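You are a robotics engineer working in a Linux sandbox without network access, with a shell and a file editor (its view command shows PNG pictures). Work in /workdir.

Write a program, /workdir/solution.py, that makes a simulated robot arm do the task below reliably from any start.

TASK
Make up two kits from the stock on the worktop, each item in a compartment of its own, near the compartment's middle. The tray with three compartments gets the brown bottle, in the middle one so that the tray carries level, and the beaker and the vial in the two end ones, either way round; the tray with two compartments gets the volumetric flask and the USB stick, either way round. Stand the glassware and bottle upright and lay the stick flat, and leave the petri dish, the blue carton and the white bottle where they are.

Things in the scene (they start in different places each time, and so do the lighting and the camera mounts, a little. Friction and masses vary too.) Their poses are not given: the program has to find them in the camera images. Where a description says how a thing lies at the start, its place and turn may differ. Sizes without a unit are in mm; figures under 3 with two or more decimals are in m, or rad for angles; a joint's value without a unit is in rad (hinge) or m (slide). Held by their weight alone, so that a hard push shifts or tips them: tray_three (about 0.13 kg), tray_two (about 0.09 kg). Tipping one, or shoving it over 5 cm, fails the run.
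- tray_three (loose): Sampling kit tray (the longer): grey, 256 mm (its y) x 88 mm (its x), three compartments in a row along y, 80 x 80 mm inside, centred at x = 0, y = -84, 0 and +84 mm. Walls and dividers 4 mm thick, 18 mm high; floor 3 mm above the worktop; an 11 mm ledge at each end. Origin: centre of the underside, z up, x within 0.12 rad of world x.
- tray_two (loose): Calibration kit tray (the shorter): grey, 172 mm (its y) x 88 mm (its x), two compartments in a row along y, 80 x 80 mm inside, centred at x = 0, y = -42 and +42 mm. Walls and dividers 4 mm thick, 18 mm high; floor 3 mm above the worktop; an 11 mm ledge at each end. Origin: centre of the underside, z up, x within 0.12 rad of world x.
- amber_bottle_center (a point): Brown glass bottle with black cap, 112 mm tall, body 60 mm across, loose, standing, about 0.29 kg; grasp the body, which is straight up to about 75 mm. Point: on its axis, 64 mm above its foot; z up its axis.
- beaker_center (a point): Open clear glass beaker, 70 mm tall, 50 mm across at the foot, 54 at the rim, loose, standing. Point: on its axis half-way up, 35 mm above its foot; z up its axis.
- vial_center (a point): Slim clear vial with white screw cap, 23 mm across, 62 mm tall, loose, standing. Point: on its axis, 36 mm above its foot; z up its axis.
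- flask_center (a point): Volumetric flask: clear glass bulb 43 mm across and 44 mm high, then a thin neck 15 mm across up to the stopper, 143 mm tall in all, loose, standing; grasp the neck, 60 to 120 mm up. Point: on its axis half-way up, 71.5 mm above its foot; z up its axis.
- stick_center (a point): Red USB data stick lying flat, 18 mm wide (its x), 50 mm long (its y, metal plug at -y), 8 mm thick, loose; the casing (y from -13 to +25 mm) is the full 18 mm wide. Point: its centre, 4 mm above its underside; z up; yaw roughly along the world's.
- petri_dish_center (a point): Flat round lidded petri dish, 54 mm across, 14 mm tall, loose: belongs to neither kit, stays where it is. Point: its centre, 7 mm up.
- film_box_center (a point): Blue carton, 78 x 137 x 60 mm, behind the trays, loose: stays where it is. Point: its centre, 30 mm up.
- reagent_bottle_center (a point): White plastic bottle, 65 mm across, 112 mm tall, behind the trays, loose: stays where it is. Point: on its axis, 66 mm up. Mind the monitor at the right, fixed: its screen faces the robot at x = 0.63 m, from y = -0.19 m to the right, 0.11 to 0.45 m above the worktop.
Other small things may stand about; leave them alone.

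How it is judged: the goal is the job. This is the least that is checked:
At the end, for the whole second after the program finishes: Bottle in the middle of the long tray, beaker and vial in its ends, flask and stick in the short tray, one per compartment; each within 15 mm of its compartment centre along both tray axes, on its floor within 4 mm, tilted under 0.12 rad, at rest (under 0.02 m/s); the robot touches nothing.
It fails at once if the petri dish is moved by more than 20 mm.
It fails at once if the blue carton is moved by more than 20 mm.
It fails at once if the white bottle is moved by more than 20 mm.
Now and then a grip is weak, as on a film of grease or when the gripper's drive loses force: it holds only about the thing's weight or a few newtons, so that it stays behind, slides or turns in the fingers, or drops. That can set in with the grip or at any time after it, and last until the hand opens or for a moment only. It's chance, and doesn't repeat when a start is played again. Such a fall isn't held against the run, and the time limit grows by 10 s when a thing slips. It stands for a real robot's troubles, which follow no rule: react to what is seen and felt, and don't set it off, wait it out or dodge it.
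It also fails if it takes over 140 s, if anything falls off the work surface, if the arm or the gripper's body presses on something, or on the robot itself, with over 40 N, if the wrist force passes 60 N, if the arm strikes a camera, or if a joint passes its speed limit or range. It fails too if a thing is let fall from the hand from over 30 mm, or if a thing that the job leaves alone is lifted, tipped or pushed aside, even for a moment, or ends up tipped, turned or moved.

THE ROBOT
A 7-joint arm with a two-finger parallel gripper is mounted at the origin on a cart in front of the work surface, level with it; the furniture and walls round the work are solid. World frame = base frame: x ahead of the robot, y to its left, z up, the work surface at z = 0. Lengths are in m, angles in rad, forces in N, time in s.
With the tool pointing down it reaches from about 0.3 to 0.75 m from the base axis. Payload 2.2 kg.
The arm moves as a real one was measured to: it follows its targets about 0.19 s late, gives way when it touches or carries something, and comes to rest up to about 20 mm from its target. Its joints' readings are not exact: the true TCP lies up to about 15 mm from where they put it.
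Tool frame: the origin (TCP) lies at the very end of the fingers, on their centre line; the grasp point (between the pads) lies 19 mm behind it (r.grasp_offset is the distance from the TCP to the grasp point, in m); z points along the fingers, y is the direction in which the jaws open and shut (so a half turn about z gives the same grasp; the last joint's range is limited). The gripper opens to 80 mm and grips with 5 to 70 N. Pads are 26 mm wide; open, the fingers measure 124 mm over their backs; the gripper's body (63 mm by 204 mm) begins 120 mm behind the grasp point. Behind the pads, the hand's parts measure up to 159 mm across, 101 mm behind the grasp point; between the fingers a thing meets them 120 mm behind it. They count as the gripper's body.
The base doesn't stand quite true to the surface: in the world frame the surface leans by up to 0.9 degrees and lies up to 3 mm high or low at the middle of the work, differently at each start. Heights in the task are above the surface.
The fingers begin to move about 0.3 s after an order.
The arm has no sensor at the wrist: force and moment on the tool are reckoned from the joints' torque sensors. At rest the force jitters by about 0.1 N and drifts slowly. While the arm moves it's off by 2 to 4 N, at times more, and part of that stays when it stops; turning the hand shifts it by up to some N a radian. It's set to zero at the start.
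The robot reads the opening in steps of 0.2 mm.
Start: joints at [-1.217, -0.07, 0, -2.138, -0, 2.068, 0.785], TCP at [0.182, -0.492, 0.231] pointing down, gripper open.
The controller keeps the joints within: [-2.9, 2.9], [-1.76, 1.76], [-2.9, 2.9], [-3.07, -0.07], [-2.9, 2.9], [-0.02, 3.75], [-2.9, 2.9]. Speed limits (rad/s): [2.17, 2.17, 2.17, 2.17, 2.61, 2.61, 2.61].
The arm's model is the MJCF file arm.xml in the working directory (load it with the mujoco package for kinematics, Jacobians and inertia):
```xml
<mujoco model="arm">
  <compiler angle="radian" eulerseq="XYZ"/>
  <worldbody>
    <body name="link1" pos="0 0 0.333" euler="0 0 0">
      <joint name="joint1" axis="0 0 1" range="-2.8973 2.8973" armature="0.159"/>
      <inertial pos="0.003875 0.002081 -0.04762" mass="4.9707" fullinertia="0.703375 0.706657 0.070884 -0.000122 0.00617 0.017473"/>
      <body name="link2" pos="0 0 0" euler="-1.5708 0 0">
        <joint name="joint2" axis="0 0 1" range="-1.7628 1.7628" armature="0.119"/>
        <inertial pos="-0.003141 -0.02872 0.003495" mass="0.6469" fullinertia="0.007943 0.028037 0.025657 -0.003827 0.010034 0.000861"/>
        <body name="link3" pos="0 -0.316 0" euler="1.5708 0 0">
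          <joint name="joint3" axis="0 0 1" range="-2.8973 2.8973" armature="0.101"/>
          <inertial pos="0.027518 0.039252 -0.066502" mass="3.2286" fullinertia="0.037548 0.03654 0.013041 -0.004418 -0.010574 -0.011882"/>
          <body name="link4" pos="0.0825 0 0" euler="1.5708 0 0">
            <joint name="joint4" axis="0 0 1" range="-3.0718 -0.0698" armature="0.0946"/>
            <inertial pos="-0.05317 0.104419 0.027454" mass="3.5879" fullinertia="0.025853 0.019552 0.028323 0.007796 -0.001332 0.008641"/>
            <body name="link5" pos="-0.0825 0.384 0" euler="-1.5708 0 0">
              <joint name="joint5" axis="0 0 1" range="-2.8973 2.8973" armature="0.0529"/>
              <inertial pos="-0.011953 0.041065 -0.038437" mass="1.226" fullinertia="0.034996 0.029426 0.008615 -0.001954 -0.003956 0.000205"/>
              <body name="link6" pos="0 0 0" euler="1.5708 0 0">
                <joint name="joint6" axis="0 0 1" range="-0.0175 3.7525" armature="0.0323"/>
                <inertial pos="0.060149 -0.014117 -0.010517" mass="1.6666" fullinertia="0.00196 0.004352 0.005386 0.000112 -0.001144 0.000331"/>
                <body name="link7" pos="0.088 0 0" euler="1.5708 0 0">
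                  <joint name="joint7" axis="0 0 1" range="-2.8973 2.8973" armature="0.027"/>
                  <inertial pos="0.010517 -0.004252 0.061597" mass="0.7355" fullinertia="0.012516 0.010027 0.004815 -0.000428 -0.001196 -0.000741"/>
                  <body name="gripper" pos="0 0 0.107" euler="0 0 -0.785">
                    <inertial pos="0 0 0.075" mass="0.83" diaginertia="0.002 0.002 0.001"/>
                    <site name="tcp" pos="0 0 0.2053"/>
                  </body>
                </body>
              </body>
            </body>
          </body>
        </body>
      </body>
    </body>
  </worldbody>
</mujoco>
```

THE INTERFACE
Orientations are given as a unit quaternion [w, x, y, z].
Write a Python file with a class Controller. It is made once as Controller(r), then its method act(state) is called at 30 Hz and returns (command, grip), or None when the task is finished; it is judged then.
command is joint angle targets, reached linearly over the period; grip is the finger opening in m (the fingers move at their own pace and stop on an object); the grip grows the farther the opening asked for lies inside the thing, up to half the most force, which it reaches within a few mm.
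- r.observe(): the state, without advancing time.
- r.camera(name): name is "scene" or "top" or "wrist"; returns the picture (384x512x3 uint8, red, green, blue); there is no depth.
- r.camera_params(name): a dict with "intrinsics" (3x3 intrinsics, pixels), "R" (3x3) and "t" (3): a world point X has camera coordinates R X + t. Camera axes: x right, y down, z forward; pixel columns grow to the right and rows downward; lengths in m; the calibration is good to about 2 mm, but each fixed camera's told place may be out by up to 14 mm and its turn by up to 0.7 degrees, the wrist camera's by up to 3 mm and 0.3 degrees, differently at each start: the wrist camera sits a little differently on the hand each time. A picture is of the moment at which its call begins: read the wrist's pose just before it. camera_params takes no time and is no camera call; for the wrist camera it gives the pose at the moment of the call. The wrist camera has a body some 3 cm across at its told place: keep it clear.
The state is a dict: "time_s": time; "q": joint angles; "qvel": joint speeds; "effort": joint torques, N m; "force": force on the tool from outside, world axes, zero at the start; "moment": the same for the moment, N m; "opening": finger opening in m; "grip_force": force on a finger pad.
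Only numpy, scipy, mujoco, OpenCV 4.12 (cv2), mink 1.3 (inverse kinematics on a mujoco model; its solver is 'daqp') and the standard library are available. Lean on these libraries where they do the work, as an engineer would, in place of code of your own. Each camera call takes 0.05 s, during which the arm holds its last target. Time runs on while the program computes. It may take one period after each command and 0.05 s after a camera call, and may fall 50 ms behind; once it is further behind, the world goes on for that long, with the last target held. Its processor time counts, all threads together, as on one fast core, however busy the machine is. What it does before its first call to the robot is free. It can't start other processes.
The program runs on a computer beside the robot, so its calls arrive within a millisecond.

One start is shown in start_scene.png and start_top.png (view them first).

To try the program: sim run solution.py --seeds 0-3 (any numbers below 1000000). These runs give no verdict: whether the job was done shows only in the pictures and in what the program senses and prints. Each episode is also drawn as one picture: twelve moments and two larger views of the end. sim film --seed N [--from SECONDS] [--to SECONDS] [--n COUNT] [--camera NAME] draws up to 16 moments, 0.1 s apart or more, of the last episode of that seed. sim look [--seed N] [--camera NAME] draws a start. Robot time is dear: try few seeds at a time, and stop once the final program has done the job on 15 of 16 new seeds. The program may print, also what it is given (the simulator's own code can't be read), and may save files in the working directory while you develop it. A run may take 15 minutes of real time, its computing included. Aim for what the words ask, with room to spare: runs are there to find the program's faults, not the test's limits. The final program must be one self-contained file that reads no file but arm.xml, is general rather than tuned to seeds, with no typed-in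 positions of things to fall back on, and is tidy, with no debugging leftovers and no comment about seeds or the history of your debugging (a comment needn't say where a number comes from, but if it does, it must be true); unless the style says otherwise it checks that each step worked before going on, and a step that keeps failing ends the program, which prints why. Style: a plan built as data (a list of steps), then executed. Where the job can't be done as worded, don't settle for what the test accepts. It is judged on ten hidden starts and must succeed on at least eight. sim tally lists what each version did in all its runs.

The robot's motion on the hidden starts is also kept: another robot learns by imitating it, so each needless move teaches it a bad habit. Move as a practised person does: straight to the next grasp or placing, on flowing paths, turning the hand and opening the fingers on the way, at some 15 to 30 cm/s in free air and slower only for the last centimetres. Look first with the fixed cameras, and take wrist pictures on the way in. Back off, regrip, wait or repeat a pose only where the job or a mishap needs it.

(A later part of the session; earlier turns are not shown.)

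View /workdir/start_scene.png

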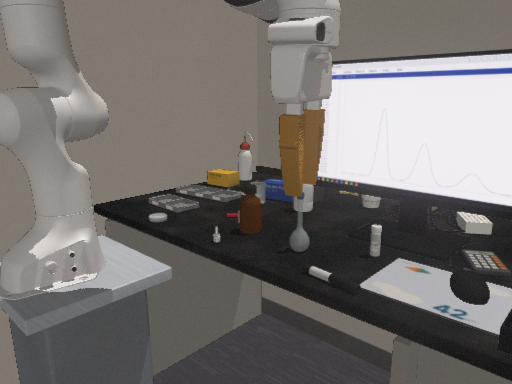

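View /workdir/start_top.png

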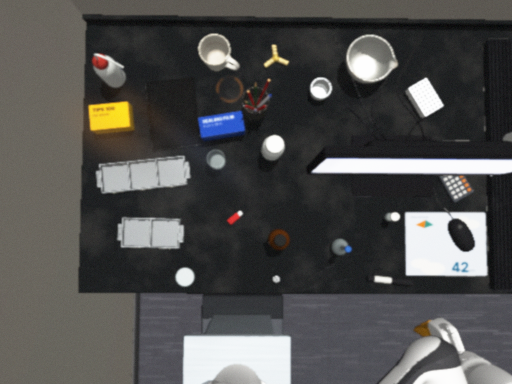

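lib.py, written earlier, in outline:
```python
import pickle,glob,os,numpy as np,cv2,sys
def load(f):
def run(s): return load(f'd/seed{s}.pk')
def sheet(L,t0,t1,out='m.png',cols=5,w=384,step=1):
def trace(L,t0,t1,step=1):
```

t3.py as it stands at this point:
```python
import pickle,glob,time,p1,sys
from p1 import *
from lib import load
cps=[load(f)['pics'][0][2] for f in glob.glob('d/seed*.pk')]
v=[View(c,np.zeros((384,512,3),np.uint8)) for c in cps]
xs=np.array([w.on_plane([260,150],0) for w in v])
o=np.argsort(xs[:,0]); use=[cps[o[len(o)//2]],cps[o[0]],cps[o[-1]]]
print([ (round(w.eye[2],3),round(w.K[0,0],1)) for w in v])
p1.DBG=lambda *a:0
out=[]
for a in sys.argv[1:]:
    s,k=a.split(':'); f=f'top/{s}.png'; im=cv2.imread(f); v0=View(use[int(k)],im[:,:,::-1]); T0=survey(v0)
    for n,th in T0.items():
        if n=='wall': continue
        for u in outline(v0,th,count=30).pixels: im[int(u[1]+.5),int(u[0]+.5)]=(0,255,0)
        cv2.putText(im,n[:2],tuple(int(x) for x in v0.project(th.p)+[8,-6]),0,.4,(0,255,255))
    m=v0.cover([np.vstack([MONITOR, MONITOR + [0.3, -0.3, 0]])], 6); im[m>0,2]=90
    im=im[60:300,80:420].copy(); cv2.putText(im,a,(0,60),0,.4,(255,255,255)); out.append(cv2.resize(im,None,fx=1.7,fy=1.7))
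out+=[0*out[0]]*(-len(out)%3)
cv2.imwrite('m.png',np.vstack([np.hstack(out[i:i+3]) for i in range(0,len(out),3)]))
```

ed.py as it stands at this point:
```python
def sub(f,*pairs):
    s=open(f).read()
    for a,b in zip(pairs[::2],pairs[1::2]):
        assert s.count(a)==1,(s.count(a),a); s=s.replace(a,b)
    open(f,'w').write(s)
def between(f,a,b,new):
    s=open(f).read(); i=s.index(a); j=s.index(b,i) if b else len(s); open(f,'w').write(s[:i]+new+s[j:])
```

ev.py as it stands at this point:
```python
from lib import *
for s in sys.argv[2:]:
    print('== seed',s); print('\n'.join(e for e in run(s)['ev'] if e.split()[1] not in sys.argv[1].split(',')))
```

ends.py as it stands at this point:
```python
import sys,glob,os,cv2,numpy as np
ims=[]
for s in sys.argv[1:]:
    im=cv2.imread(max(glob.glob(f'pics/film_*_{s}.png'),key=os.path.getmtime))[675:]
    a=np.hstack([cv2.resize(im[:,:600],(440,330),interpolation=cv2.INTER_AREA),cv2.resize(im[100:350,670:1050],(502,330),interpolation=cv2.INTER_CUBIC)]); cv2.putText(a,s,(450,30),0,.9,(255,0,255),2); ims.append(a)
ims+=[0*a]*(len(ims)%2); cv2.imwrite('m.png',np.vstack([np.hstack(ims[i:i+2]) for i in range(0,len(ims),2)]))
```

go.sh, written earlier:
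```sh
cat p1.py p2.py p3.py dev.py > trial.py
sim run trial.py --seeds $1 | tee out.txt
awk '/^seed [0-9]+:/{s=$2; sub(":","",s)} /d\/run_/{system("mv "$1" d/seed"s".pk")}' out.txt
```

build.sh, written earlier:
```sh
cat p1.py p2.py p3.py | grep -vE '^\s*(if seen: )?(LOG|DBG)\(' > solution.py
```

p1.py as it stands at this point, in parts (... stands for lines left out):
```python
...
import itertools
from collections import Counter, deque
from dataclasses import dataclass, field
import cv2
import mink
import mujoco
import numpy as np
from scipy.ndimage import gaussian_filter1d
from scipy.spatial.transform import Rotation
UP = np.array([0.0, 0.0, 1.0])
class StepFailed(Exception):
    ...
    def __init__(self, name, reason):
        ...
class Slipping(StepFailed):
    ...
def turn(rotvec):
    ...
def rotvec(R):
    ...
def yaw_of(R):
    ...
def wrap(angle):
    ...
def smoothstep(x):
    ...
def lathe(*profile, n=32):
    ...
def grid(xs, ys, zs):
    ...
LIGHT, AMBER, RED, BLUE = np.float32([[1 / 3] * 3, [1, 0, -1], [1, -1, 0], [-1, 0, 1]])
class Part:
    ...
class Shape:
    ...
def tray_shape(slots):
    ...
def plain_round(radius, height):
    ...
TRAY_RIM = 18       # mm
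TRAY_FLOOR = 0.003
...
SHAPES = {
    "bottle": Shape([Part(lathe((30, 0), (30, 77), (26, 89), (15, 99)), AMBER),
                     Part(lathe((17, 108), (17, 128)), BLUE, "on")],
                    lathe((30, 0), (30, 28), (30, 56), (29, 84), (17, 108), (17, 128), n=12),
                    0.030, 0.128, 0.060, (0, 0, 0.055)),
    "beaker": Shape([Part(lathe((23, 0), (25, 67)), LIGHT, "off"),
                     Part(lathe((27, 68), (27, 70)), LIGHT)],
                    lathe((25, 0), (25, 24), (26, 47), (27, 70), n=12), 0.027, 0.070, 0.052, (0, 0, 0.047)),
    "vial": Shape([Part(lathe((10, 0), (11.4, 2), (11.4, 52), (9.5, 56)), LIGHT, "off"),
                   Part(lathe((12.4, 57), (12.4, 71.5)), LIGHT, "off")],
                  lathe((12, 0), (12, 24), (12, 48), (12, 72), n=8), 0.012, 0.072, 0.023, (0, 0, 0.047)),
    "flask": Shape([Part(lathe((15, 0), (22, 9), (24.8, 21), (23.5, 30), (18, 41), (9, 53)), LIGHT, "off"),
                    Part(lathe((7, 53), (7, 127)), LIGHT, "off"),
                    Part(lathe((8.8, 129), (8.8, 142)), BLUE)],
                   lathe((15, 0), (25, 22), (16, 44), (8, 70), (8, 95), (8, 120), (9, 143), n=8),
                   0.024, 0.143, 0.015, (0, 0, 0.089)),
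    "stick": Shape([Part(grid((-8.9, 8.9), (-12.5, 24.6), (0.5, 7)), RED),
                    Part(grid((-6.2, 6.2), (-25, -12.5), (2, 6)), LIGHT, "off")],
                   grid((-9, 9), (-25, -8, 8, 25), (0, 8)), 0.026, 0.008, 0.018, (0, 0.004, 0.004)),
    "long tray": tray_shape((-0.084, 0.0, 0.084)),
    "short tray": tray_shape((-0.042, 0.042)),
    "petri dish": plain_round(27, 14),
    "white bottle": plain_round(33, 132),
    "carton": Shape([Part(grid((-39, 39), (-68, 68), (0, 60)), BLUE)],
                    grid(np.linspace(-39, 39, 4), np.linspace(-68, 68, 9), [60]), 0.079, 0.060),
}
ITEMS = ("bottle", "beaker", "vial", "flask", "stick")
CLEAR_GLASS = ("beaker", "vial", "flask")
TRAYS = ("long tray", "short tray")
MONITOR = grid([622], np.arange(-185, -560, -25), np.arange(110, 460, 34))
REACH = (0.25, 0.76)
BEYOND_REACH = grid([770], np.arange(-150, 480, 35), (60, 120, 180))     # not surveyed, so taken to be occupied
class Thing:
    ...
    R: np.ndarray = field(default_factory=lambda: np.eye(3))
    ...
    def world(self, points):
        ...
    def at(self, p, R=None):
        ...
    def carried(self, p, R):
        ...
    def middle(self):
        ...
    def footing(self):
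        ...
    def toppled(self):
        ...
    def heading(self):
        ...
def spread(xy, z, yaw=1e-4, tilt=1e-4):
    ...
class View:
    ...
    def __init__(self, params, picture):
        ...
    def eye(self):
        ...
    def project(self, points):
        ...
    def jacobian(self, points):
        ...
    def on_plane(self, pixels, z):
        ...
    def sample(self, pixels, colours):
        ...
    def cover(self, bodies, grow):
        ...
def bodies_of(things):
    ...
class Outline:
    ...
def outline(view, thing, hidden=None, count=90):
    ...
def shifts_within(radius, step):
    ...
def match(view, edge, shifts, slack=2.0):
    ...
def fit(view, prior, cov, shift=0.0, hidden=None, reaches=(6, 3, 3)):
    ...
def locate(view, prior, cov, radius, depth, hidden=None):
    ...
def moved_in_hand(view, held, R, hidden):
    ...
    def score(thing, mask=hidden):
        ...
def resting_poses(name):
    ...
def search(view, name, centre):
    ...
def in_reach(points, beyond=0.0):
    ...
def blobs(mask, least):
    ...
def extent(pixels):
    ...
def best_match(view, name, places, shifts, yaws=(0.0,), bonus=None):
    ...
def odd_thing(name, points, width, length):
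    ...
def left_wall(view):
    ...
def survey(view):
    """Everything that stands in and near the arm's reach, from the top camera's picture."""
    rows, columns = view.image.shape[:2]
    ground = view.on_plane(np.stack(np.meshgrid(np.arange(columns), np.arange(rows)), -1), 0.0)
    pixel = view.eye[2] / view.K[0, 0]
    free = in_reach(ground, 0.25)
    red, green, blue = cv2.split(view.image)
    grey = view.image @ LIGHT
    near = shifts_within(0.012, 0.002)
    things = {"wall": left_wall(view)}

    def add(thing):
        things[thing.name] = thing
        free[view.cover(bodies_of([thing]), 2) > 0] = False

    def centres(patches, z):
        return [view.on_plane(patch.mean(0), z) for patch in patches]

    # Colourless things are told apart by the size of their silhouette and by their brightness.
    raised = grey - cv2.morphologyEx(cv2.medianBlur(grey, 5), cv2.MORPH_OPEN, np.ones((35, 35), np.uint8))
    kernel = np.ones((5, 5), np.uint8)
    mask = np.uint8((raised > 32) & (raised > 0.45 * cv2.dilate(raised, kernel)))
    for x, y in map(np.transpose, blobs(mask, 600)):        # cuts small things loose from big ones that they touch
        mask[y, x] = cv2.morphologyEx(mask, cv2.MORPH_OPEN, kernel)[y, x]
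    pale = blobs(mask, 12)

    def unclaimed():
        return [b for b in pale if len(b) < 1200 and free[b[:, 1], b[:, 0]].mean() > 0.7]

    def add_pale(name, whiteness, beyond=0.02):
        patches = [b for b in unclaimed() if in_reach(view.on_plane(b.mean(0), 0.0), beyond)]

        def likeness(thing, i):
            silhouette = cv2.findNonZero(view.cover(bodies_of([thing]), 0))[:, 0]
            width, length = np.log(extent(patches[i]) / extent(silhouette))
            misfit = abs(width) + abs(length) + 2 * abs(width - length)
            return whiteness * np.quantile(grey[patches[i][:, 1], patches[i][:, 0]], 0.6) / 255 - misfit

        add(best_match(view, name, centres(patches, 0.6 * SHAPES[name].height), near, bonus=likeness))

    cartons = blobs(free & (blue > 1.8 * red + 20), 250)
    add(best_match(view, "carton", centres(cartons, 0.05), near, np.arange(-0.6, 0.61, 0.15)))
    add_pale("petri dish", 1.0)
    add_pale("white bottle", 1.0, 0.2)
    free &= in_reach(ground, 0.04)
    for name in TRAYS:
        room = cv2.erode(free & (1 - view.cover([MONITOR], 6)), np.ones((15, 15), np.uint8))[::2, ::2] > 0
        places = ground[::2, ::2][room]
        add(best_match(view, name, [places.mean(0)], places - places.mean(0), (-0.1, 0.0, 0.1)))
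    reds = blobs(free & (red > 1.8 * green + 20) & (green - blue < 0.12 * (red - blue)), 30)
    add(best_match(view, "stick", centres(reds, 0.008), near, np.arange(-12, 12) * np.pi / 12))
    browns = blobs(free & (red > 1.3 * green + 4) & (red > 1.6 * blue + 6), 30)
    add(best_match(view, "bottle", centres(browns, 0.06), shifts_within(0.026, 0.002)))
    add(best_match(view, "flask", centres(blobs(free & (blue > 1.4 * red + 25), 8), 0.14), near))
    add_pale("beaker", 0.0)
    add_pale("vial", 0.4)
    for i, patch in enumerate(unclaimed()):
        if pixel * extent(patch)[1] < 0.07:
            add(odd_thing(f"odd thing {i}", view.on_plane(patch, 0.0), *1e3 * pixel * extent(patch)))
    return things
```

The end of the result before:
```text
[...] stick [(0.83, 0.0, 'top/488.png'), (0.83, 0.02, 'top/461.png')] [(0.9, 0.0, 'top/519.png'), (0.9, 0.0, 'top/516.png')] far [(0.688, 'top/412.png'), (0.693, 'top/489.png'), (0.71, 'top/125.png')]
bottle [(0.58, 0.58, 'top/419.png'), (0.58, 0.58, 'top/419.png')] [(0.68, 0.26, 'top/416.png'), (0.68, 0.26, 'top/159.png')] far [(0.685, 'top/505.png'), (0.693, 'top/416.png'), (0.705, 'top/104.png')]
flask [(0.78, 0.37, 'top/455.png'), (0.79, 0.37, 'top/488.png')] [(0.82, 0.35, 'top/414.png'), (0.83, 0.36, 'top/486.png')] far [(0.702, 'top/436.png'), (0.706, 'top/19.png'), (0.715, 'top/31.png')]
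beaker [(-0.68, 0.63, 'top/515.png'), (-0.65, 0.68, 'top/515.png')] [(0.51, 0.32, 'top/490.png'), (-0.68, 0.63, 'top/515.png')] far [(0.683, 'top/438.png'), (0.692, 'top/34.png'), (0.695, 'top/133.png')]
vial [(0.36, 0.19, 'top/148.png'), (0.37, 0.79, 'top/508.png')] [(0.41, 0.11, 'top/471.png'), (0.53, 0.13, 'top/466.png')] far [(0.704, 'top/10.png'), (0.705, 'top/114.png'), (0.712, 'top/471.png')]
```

```bash
cd /workdir && cat > t5.py <<'E'
import glob,p1,sys
from p1 import *
from lib import load
cps=[load(f)['pics'][0][2] for f in glob.glob('d/seed*.pk')]
xs=np.array([View(c,np.zeros((384,512,3),np.uint8)).on_plane([260,150],0) for c in cps])
o=np.argsort(xs[:,0]); use=[cps[o[len(o)//2]],cps[o[0]],cps[o[-1]]]
S={}
def D(n,l,s):
    if n in('beaker','vial','white bottle','petri dish'):
        tr=sorted(sys._getframe(1).f_locals['trials'],key=lambda t:-t[0])[:2]
        if len(tr)>1:S.setdefault(n,[]).append((round(float(tr[0][0]-tr[1][0]),2),f,k,[(round(float(t[0]),2),round(float(t[1]),2),t[2].p[:2].round(2)) for t in tr]))
p1.DBG=D
for f in glob.glob('top/*.png'):
    im=cv2.imread(f)
    for k in (1,2): survey(View(use[k],im[:,:,::-1]))
for n in S:
    print(n)
    for x in sorted(S[n],key=lambda x:x[0])[:9]: print('  ',*x)
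E
python t5.py; python t3.py 125:1 471:1 466:1 116:1 490:1 487:0 515:0 148:1 508:1
```

View /workdir/m.png

```text
petri dish
   0.12 top/39.png 2 [(1.69, 0.93, array([0.33, 0.25])), (1.56, 0.87, array([ 0.48, -0.14]))]
   0.15 top/460.png 1 [(1.69, 0.93, array([0.29, 0.19])), (1.53, 0.88, array([ 0.45, -0.08]))]
   0.16 top/404.png 1 [(1.54, 0.92, array([0.45, 0.39])), (1.39, 0.85, array([ 0.58, -0.01]))]
   0.16 top/39.png 1 [(1.69, 0.93, array([0.3 , 0.27])), (1.53, 0.86, array([ 0.43, -0.12]))]
   0.17 top/158.png 2 [(1.6, 0.92, array([0.34, 0.32])), (1.43, 0.86, array([ 0.47, -0.16]))]
   0.17 top/460.png 2 [(1.73, 0.93, array([0.32, 0.17])), (1.56, 0.88, array([ 0.5, -0.1]))]
   0.17 top/457.png 1 [(1.6, 0.92, array([0.42, 0.41])), (1.44, 0.86, array([ 0.45, -0.23]))]
   0.18 top/404.png 2 [(1.59, 0.92, array([0.48, 0.38])), (1.4, 0.86, array([ 0.63, -0.02]))]
   0.19 top/456.png 1 [(1.61, 0.92, array([0.48, 0.37])), (1.42, 0.87, array([ 0.53, -0.08]))]
white bottle
   0.03 top/125.png 2 [(0.65, 0.59, array([ 0.74, -0.18])), (0.62, 0.41, array([0.82, 0.37]))]
   0.11 top/125.png 1 [(0.95, 0.71, array([ 0.69, -0.18])), (0.84, 0.5, array([0.79, 0.35]))]
   0.12 top/404.png 2 [(0.9, 0.64, array([ 0.81, -0.21])), (0.78, 0.46, array([0.82, 0.34]))]
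   0.16 top/146.png 2 [(0.94, 0.68, array([ 0.75, -0.17])), (0.78, 0.47, array([0.79, 0.39]))]
   0.23 top/456.png 2 [(0.87, 0.61, array([ 0.79, -0.19])), (0.64, 0.42, array([0.83, 0.38]))]
   0.27 top/404.png 1 [(1.17, 0.76, array([ 0.75, -0.2 ])), (0.9, 0.55, array([0.77, 0.34]))]
   0.27 top/13.png 2 [(0.95, 0.66, array([ 0.75, -0.14])), (0.68, 0.46, array([0.82, 0.39]))]
   0.28 top/480.png 2 [(1.03, 0.71, array([ 0.75, -0.13])), (0.75, 0.46, array([0.79, 0.36]))]
   0.28 top/472.png 2 [(1.04, 0.73, array([ 0.74, -0.18])), (0.77, 0.49, array([0.77, 0.37]))]
beaker
   0.33 top/490.png 2 [(0.51, 0.83, array([ 0.4 , -0.21])), (0.19, 0.48, array([ 0.27, -0.11]))]
   0.64 top/515.png 1 [(-0.68, 0.5, array([ 0.4 , -0.45])), (-1.31, 0.37, array([ 0.37, -0.4 ]))]
   0.69 top/515.png 2 [(-0.65, 0.5, array([ 0.46, -0.48])), (-1.33, 0.34, array([ 0.43, -0.43]))]
   1.42 top/34.png 2 [(0.76, 0.84, array([ 0.7 , -0.16])), (-0.66, 0.5, array([ 0.3 , -0.08]))]
   1.43 top/413.png 2 [(0.51, 0.88, array([ 0.52, -0.14])), (-0.92, 0.17, array([ 0.29, -0.59]))]
   1.56 top/14.png 1 [(0.51, 0.86, array([0.49, 0.07])), (-1.05, 0.39, array([ 0.37, -0.21]))]
   1.56 top/14.png 2 [(0.52, 0.86, array([0.53, 0.06])), (-1.04, 0.41, array([ 0.43, -0.23]))]
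   1.56 top/133.png 1 [(0.41, 0.82, array([ 0.66, -0.06])), (-1.15, 0.36, array([ 0.45, -0.16]))]
   1.56 top/38.png 2 [(0.57, 0.81, array([ 0.48, -0.37])), (-0.99, 0.19, array([ 0.29, -0.54]))]
vial
   0.1 top/471.png 2 [(0.41, 0.91, array([ 0.73, -0.14])), (0.3, 0.87, array([ 0.35, -0.12]))]
   0.13 top/466.png 2 [(0.53, 0.92, array([ 0.68, -0.04])), (0.4, 0.9, array([ 0.36, -0.12]))]
   0.14 top/120.png 2 [(0.47, 0.92, array([ 0.65, -0.12])), (0.33, 0.9, array([ 0.36, -0.1 ]))]
   0.19 top/148.png 2 [(0.36, 0.92, array([ 0.51, -0.31])), (0.17, 0.88, array([ 0.36, -0.14]))]
   0.23 top/39.png 2 [(0.45, 0.91, array([ 0.51, -0.3 ])), (0.22, 0.88, array([ 0.34, -0.11]))]
   0.23 top/12.png 2 [(0.63, 0.93, array([ 0.55, -0.17])), (0.4, 0.88, array([ 0.35, -0.13]))]
   0.24 top/105.png 2 [(0.55, 0.92, array([ 0.66, -0.18])), (0.31, 0.86, array([ 0.36, -0.14]))]
   0.26 top/155.png 2 [(0.49, 0.92, array([ 0.51, -0.28])), (0.23, 0.87, array([ 0.34, -0.1 ]))]
   0.27 top/504.png 2 [(1.04, 0.92, array([ 0.41, -0.32])), (0.77, 0.72, array([ 0.26, -0.09]))]
[(np.float64(1.391), np.float64(464.9)), (np.float64(1.413), np.float64(464.9)), (np.float64(1.407), np.float64(464.9)), (np.float64(1.396), np.float64(464.9)), (np.float64(1.414), np.float64(464.9)), (np.float64(1.374), np.float64(464.9)), (np.float64(1.402), np.float64(464.9)), (np.float64(1.403), np.float64(464.9)), (np.float64(1.411), np.float64(464.9)), (np.float64(1.414), np.float64(464.9)), (np.float64(1.397), np.float64(464.9)), (np.float64(1.399), np.float64(464.9)), (np.float64(1.378), np.float64(464.9)), (np.float64(1.405), np.float64(464.9))]
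```

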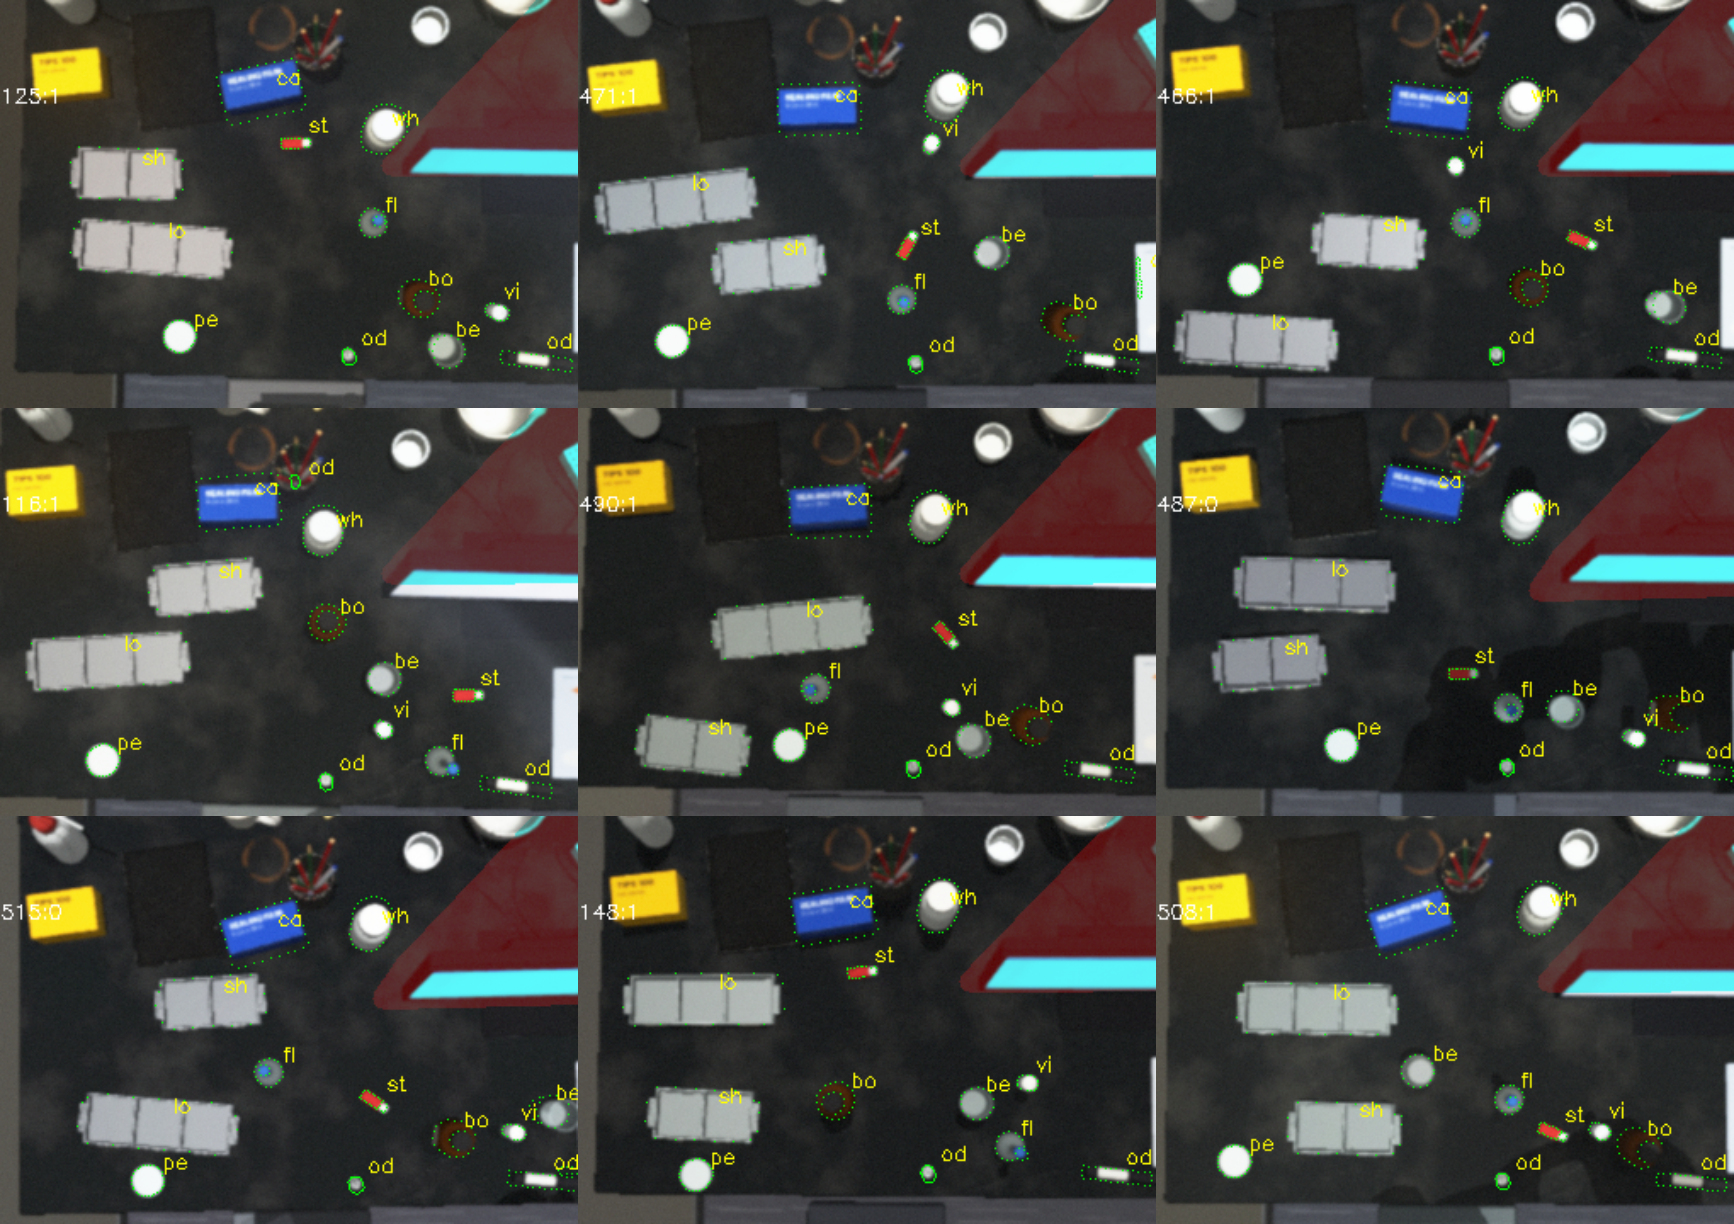

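```bash
cd /workdir && cat > e13.py <<'E'
from ed import *
sub('p1.py','''            return whiteness * np.quantile(grey[patches[i][:, 1], patches[i][:, 0]], 0.6) / 255 - misfit
''','''            white = np.quantile(view.image[patches[i][:, 1], patches[i][:, 0]].min(1), 0.7) / 255
            return whiteness * white - misfit
''','add_pale("vial", 0.4)','add_pale("vial", 1.2)','add_pale("petri dish", 1.0)','add_pale("petri dish", 1.8)')
E
python e13.py; python t5.py > o5.txt & python t2.py; wait; cut -c1-150 o5.txt | grep -A4 "^[a-z]"
```

View /workdir/m0.png

```text
[[ 0.69  0.68  0.71  0.68  0.69  0.7   0.69  0.69  0.66  0.69  0.7   0.7   0.66  0.68]
 [-0.05 -0.06 -0.05 -0.04 -0.09 -0.06 -0.06 -0.08 -0.04 -0.05 -0.07 -0.08 -0.05 -0.06]]
top/487.png 2 beaker differs
top/483.png 1 carton differs
top/449.png 1 carton differs
top/420.png 2 carton differs
top/158.png 2 carton differs
top/11.png 1 carton differs
carton [(0.49, 0.01, 'top/489.png'), (0.49, 0.03, 'top/37.png')] [(0.64, 0.0, 'top/514.png'), (0.61, 0.0, 'top/514.png')] far [(0.889, 'top/160.png'), (0.897, 'top/489.png'), (0.915, 'top/37.png')]
petri dish [(2.14, 0.74, 'top/163.png'), (2.21, 0.42, 'top/512.png')] [(2.43, 0.23, 'top/116.png'), (2.27, 0.26, 'top/404.png')] far [(0.635, 'top/456.png'), (0.635, 'top/485.png'), (0.637, 'top/100.png')]
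white bottle [(0.66, 0.56, 'top/125.png'), (0.84, 0.69, 'top/125.png')] [(1.44, 0.34, 'top/28.png'), (1.21, 0.36, 'top/439.png')] far [(0.82, 'top/503.png'), (0.827, 'top/409.png'), (0.828, 'top/112.png')]
long tray [(0.71, 0.19, 'top/27.png'), (0.72, 0.03, 'top/140.png')] [(0.78, 0.0, 'top/516.png'), (0.8, 0.0, 'top/502.png')] far [(0.707, 'top/424.png'), (0.713, 'top/509.png'), (0.715, 'top/489.png')]
short tray [(0.7, 0.01, 'top/455.png'), (0.72, 0.03, 'top/455.png')] [(0.83, 0.0, 'top/516.png'), (0.82, 0.0, 'top/516.png')] far [(0.707, 'top/125.png'), (0.707, 'top/459.png'), (0.707, 'top/468.png')]
stick [(0.83, 0.0, 'top/488.png'), (0.83, 0.02, 'top/461.png')] [(0.9, 0.0, 'top/519.png'), (0.9, 0.0, 'top/516.png')] far [(0.688, 'top/412.png'), (0.693, 'top/489.png'), (0.71, 'top/125.png')]
bottle [(0.58, 0.58, 'top/419.png'), (0.58, 0.58, 'top/419.png')] [(0.68, 0.26, 'top/416.png'), (0.68, 0.26, 'top/159.png')] far [(0.685, 'top/505.png'), (0.693, 'top/416.png'), (0.705, 'top/104.png')]
flask [(0.78, 0.37, 'top/455.png'), (0.79, 0.37, 'top/488.png')] [(0.82, 0.35, 'top/414.png'), (0.83, 0.36, 'top/486.png')] far [(0.702, 'top/436.png'), (0.706, 'top/19.png'), (0.715, 'top/31.png')]
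beaker [(-0.68, 0.63, 'top/515.png'), (-0.65, 0.68, 'top/515.png')] [(0.51, 0.32, 'top/490.png'), (-0.68, 0.63, 'top/515.png')] far [(0.683, 'top/438.png'), (0.692, 'top/34.png'), (0.695, 'top/133.png')]
vial [(1.09, 0.52, 'top/510.png'), (1.11, 0.36, 'top/148.png')] [(1.18, 0.33, 'top/471.png'), (1.24, 0.35, 'top/120.png')] far [(0.704, 'top/10.png'), (0.705, 'top/114.png'), (0.712, 'top/471.png')]
petri dish
   0.26 top/404.png 1 [(2.27, 0.92, array([0.45, 0.39])), (2.01, 0.85, array([ 0.58, -0.01]))]
   0.26 top/39.png 2 [(2.46, 0.93, array([0.33, 0.25])), (2.2, 0.87, array([ 0.48, -0.14]))]
   0.28 top/404.png 2 [(2.31, 0.92, array([0.48, 0.38])), (2.03, 0.86, array([ 0.63, -0.02]))]
   0.29 top/456.png 1 [(2.37, 0.92, array([0.48, 0.37])), (2.07, 0.87, array([ 0.53, -0.08]))]
--
white bottle
   0.34 top/28.png 1 [(1.44, 0.8, array([ 0.7 , -0.11])), (1.1, 0.57, array([0.93, 0.06]))]
   0.35 top/155.png 2 [(1.09, 0.75, array([ 0.76, -0.15])), (0.73, 0.61, array([ 0.48, -0.01]))]
   0.36 top/439.png 2 [(1.21, 0.77, array([ 0.75, -0.19])), (0.85, 0.72, array([ 0.44, -0.02]))]
   0.38 top/421.png 2 [(1.2, 0.76, array([ 0.76, -0.15])), (0.82, 0.63, array([0.45, 0.01]))]
--
beaker
   0.33 top/490.png 2 [(0.51, 0.83, array([ 0.4 , -0.21])), (0.19, 0.48, array([ 0.27, -0.11]))]
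   0.64 top/515.png 1 [(-0.68, 0.5, array([ 0.4 , -0.45])), (-1.31, 0.37, array([ 0.37, -0.4 ]))]
   0.69 top/515.png 2 [(-0.65, 0.5, array([ 0.46, -0.48])), (-1.33, 0.34, array([ 0.43, -0.43]))]
   1.42 top/34.png 2 [(0.76, 0.84, array([ 0.7 , -0.16])), (-0.66, 0.5, array([ 0.3 , -0.08]))]
--
vial
   0.33 top/471.png 2 [(1.18, 0.91, array([ 0.73, -0.14])), (0.85, 0.87, array([ 0.35, -0.12]))]
   0.35 top/120.png 2 [(1.24, 0.92, array([ 0.65, -0.12])), (0.89, 0.9, array([ 0.36, -0.1 ]))]
   0.36 top/148.png 2 [(1.11, 0.92, array([ 0.51, -0.31])), (0.75, 0.88, array([ 0.36, -0.14]))]
   0.36 top/466.png 2 [(1.31, 0.92, array([ 0.68, -0.04])), (0.95, 0.9, array([ 0.36, -0.12]))]
```

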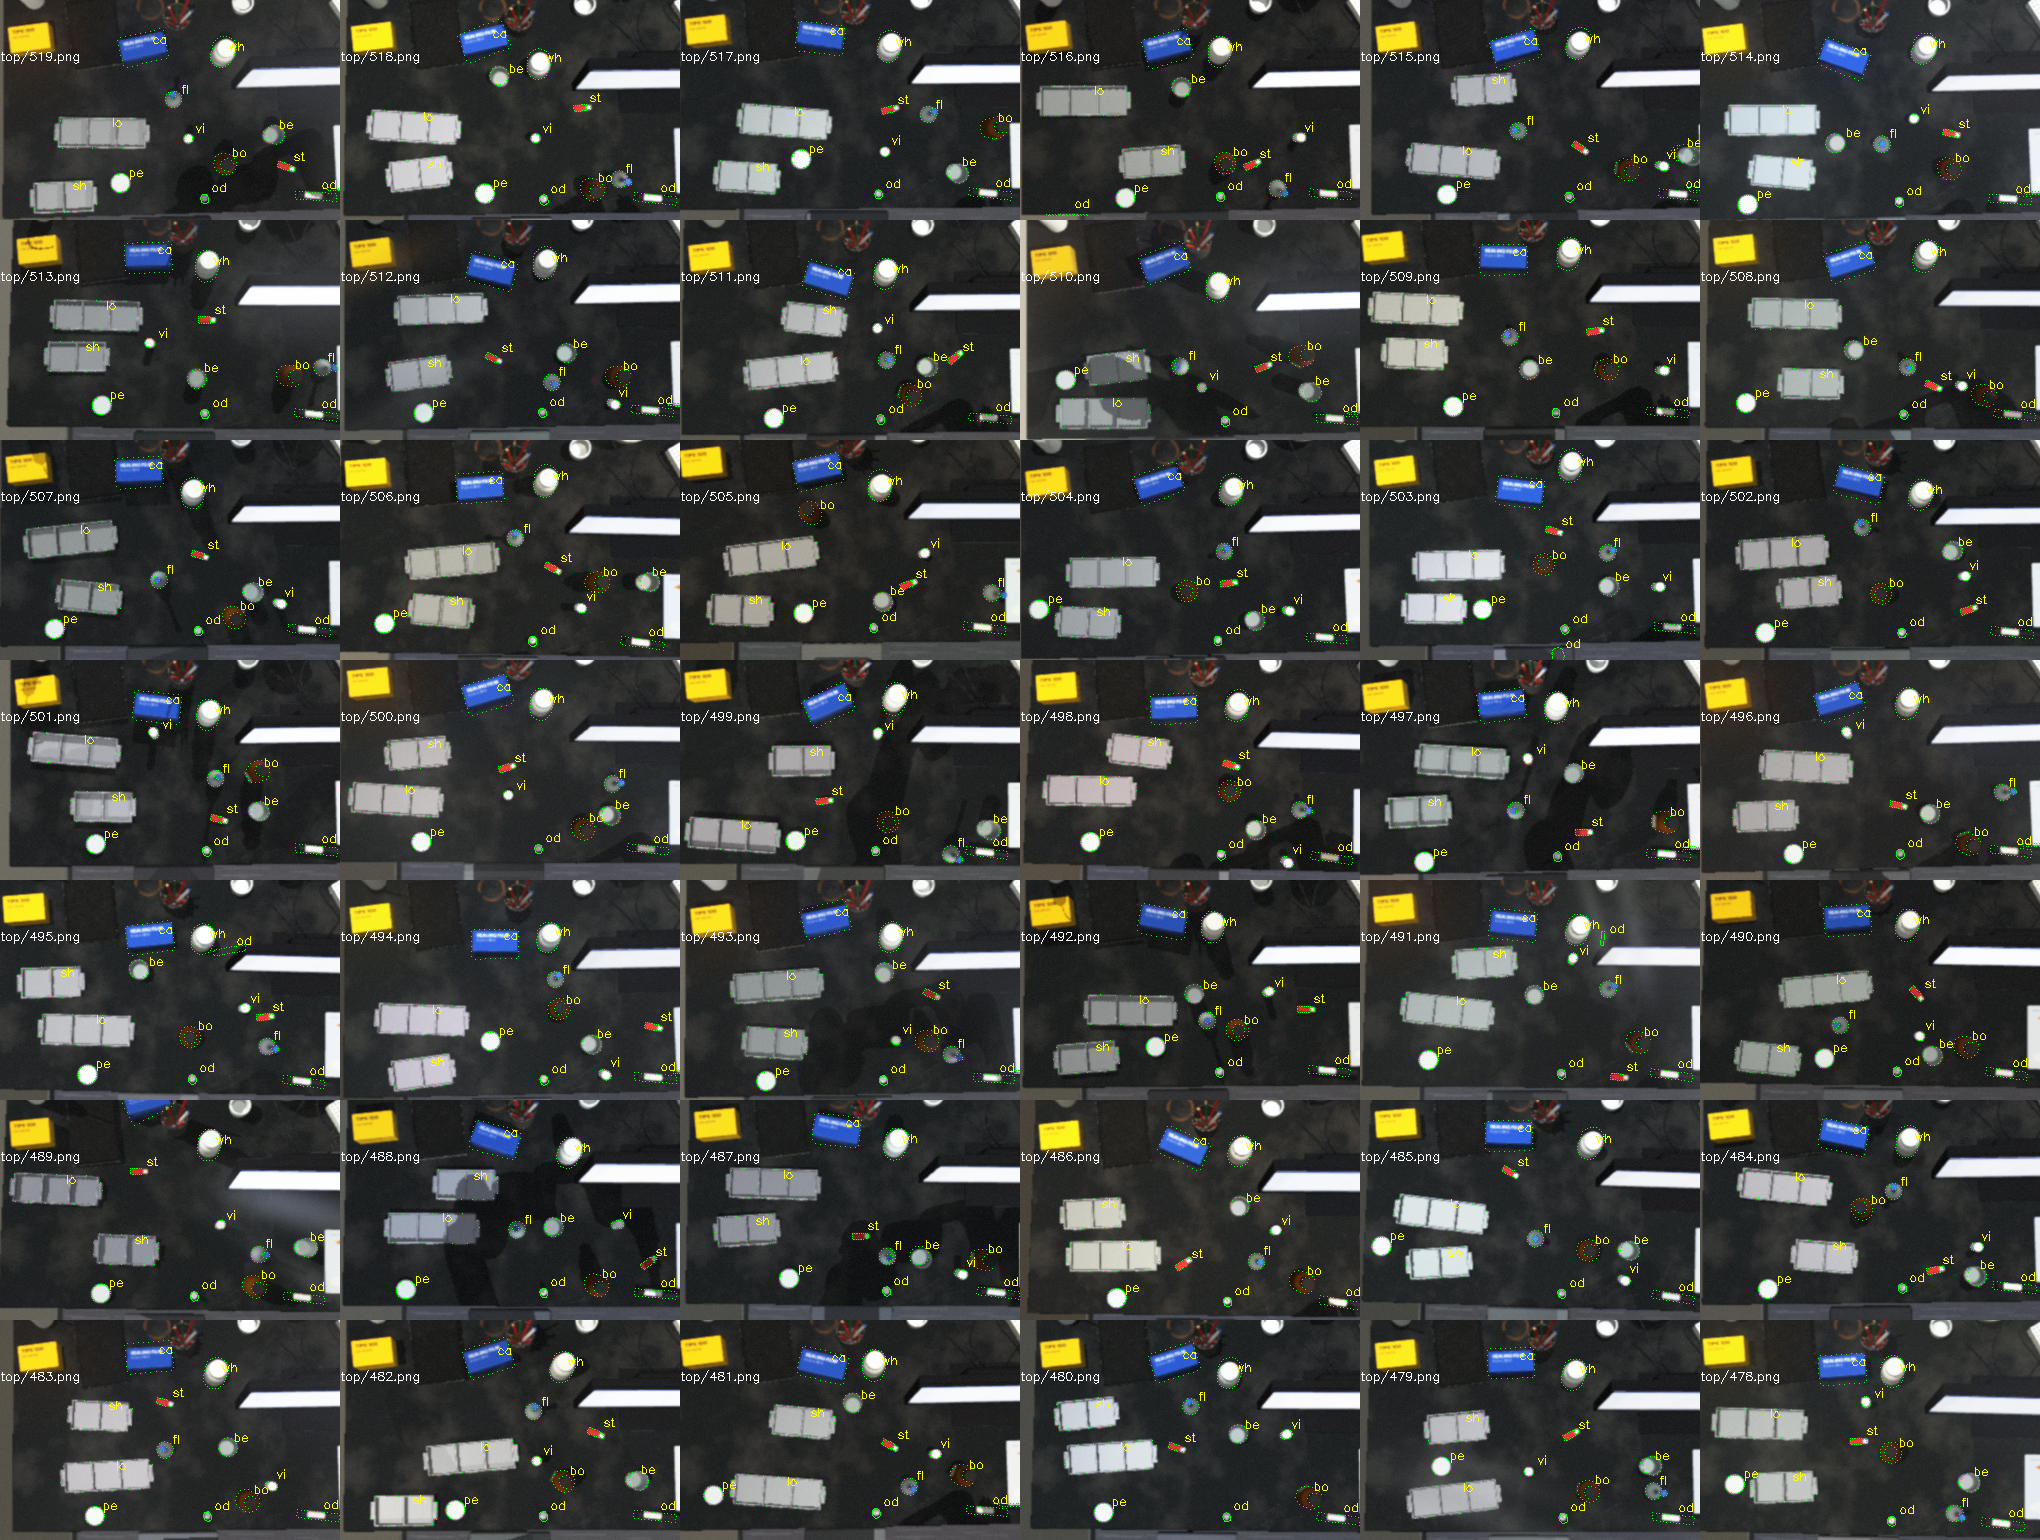

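```bash
cd /workdir && grep -n "white = \|cuts small" p1.py; bash build.sh; bash go.sh 306,163,471,515; python ev.py fit,arch,chk,calib,register,cost,inhand,touch 306 163 471 515; python ends.py 306 163 471 515
```

View /workdir/m.png

```text
487:    for x, y in map(np.transpose, blobs(mask, 600)):        # cuts small things loose from big ones that they touch
501:            white = np.quantile(view.image[patches[i][:, 1], patches[i][:, 0]].min(1), 0.7) / 255
seed 306: ran (36.28 s, 0.28 s of it while the program computed)
  peaks (forces smoothed over 0.04 s; joint_speed as a share of its limit): {'wrist_N': 8.17, 'joint_speed': 0.59}
  printed:
    d/run_f73721e9de.pk
    34.9 Both kits are made up.
seed 163: ran (1.77 s, 0.28 s of it while the program computed)
  peaks (forces smoothed over 0.04 s; joint_speed as a share of its limit): {'wrist_N': 0.07, 'joint_speed': 0.0}
  printed:
    0.2 Giving up: the stick lies where the hand cannot get at it.
    d/run_ad99cfeb3a.pk
seed 471: ran (36.08 s, 0.38 s of it while the program computed)
  peaks (forces smoothed over 0.04 s; joint_speed as a share of its limit): {'wrist_N': 8.43, 'joint_speed': 0.77}
  printed:
    d/run_dc4f8a1e98.pk
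    34.7 Both kits are made up.
seed 515: ran (35.38 s, 0.26 s of it while the program computed)
  peaks (forces smoothed over 0.04 s; joint_speed as a share of its limit): {'wrist_N': 9.3, 'joint_speed': 0.53}
  printed:
    d/run_f2b7d89aa1.pk
    34.0 Both kits are made up.
seed 306 drawn, picture: /workdir/pics/film_43_306.png
seed 471 drawn, picture: /workdir/pics/film_43_471.png
seed 515 drawn, picture: /workdir/pics/film_43_515.png
4 run
== seed 306
0.22 least bottle 0.361
0.22 least beaker 1.285
0.22 least vial 1.096
0.22 least flask 0.003
0.22 least stick 2.337
0.22 step pick vial None 4.712 0.000
2.93 grasp [-0.227 -0.514  0.572] 21.000 11.318
2.93 step place vial 2 0.000 0.000
6.97 step pick bottle None 0.000 0.000
7.47 sits vial 2 [ 0.363  0.714 -3.412]
11.03 grasp [ 0.104 -0.363  0.856] 56.952 34.998
11.03 step place bottle 1 0.785 -0.000
14.37 step pick stick None 0.844 0.000
14.87 sits bottle 1 [ 1.066 -1.014  2.54 ]
17.83 grasp [ 0.835 -0.545  0.747] 15.456 35.270
17.83 step place stick 0 0.023 0.000
20.98 step pick beaker None 5.760 0.000
21.48 sits stick 0 [-1.649 -0.338 -0.649]
24.25 grasp [ 0.284 -0.76   0.147] 50.064 25.651
24.25 step place beaker 0 5.236 -0.000
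27.05 step pick flask None 6.021 0.000
27.55 sits beaker 0 [ 1.737  1.048 -1.213]
29.85 grasp [ 0.184 -0.345  1.295] 13.104 10.882
29.85 step place flask 1 0.785 -0.000
33.67 step withdraw None 0.000 0.000
34.17 sits flask 1 [0.542 0.069 1.342]
34.88 PRINT Both kits are made up.
== seed 163
0.24 least bottle 0.402
0.24 least beaker 1.284
0.24 least vial 1.044
0.24 least flask 0.000
0.24 least stick 104.324
0.24 PRINT Giving up: the stick lies where the hand cannot get at it.
== seed 471
0.23 least bottle 0.378
0.23 least beaker 2.159
0.23 least vial 3.469
0.23 least flask 0.001
0.23 least stick 2.379
0.23 step pick bottle None 6.021 0.000
2.88 grasp [ 0.512  0.073 -0.077] 57.120 34.900
2.88 step place bottle 1 6.021 -0.000
7.17 step pick stick None 5.764 0.000
7.67 sits bottle 1 [2.184 1.349 1.746]
10.57 grasp [ 0.184 -0.845  1.706] 15.456 35.310
10.57 step place stick 0 0.075 0.000
12.73 step pick flask None 0.262 0.000
13.23 sits stick 0 [0.246 2.323 0.069]
15.32 grasp [ 0.033 -0.824  0.206] 11.256 35.024
15.32 step place flask 1 0.262 -0.000
17.70 step pick vial None 3.142 0.000
18.20 sits flask 1 [0.38  2.349 3.803]
22.05 grasp [-0.987 -0.081 -0.447] 21.000 11.394
22.05 step place vial 0 2.094 -0.000
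25.18 step pick beaker None 2.880 0.000
25.68 sits vial 0 [ 0.215  3.975 -5.108]
28.55 grasp [-0.798  0.416 -0.34 ] 50.064 11.152
28.55 step place beaker 2 5.236 0.000
33.60 step withdraw None 0.000 0.000
34.10 sits beaker 2 [ 1.065  1.065 -0.456]
34.68 PRINT Both kits are made up.
== seed 515
0.23 least bottle 0.361
0.23 least beaker 1.285
0.23 least vial 1.080
0.23 least flask 0.000
0.23 least stick 3.016
0.23 step pick beaker None 5.498 0.000
2.87 grasp [ 0.656 -0.093  0.595] 50.064 21.142
2.87 step place beaker 2 5.760 0.000
7.58 step pick bottle None 5.760 0.000
8.07 sits beaker 2 [0.591 0.857 0.541]
11.54 grasp [-0.122 -0.792  0.991] 56.784 35.024
11.54 step place bottle 1 1.047 0.000
14.76 step pick stick None 0.962 0.000
15.26 sits bottle 1 [0.008 0.587 2.712]
18.29 grasp [ 0.843 -0.449 -0.934] 15.456 35.236
18.29 step place stick 0 3.185 0.000
21.48 step pick vial None 1.047 0.000
22.29 sits stick 0 [1.989 0.199 2.236]
24.98 grasp [ 0.478 -0.211  0.056] 21.000 10.312
24.98 step place vial 0 1.047 0.000
28.31 step pick flask None 1.047 0.000
28.81 sits vial 0 [1.267 1.112 0.503]
30.73 grasp [ 0.261 -0.397  0.888] 11.256 35.029
30.73 step place flask 1 1.047 -0.000
32.76 step withdraw None 0.000 0.000
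33.26 sits flask 1 [0.03  0.43  3.736]
33.98 PRINT Both kits are made up.
Traceback (most recent call last):
  File "/workdir/ends.py", line 4, in <module>
    im=cv2.imread(max(glob.glob(f'pics/film_*_{s}.png'),key=os.path.getmtime))[675:]
                  ~~~^^^^^^^^^^^^^^^^^^^^^^^^^^^^^^^^^^^^^^^^^^^^^^^^^^^^^^^^
ValueError: max() iterable argument is empty
```

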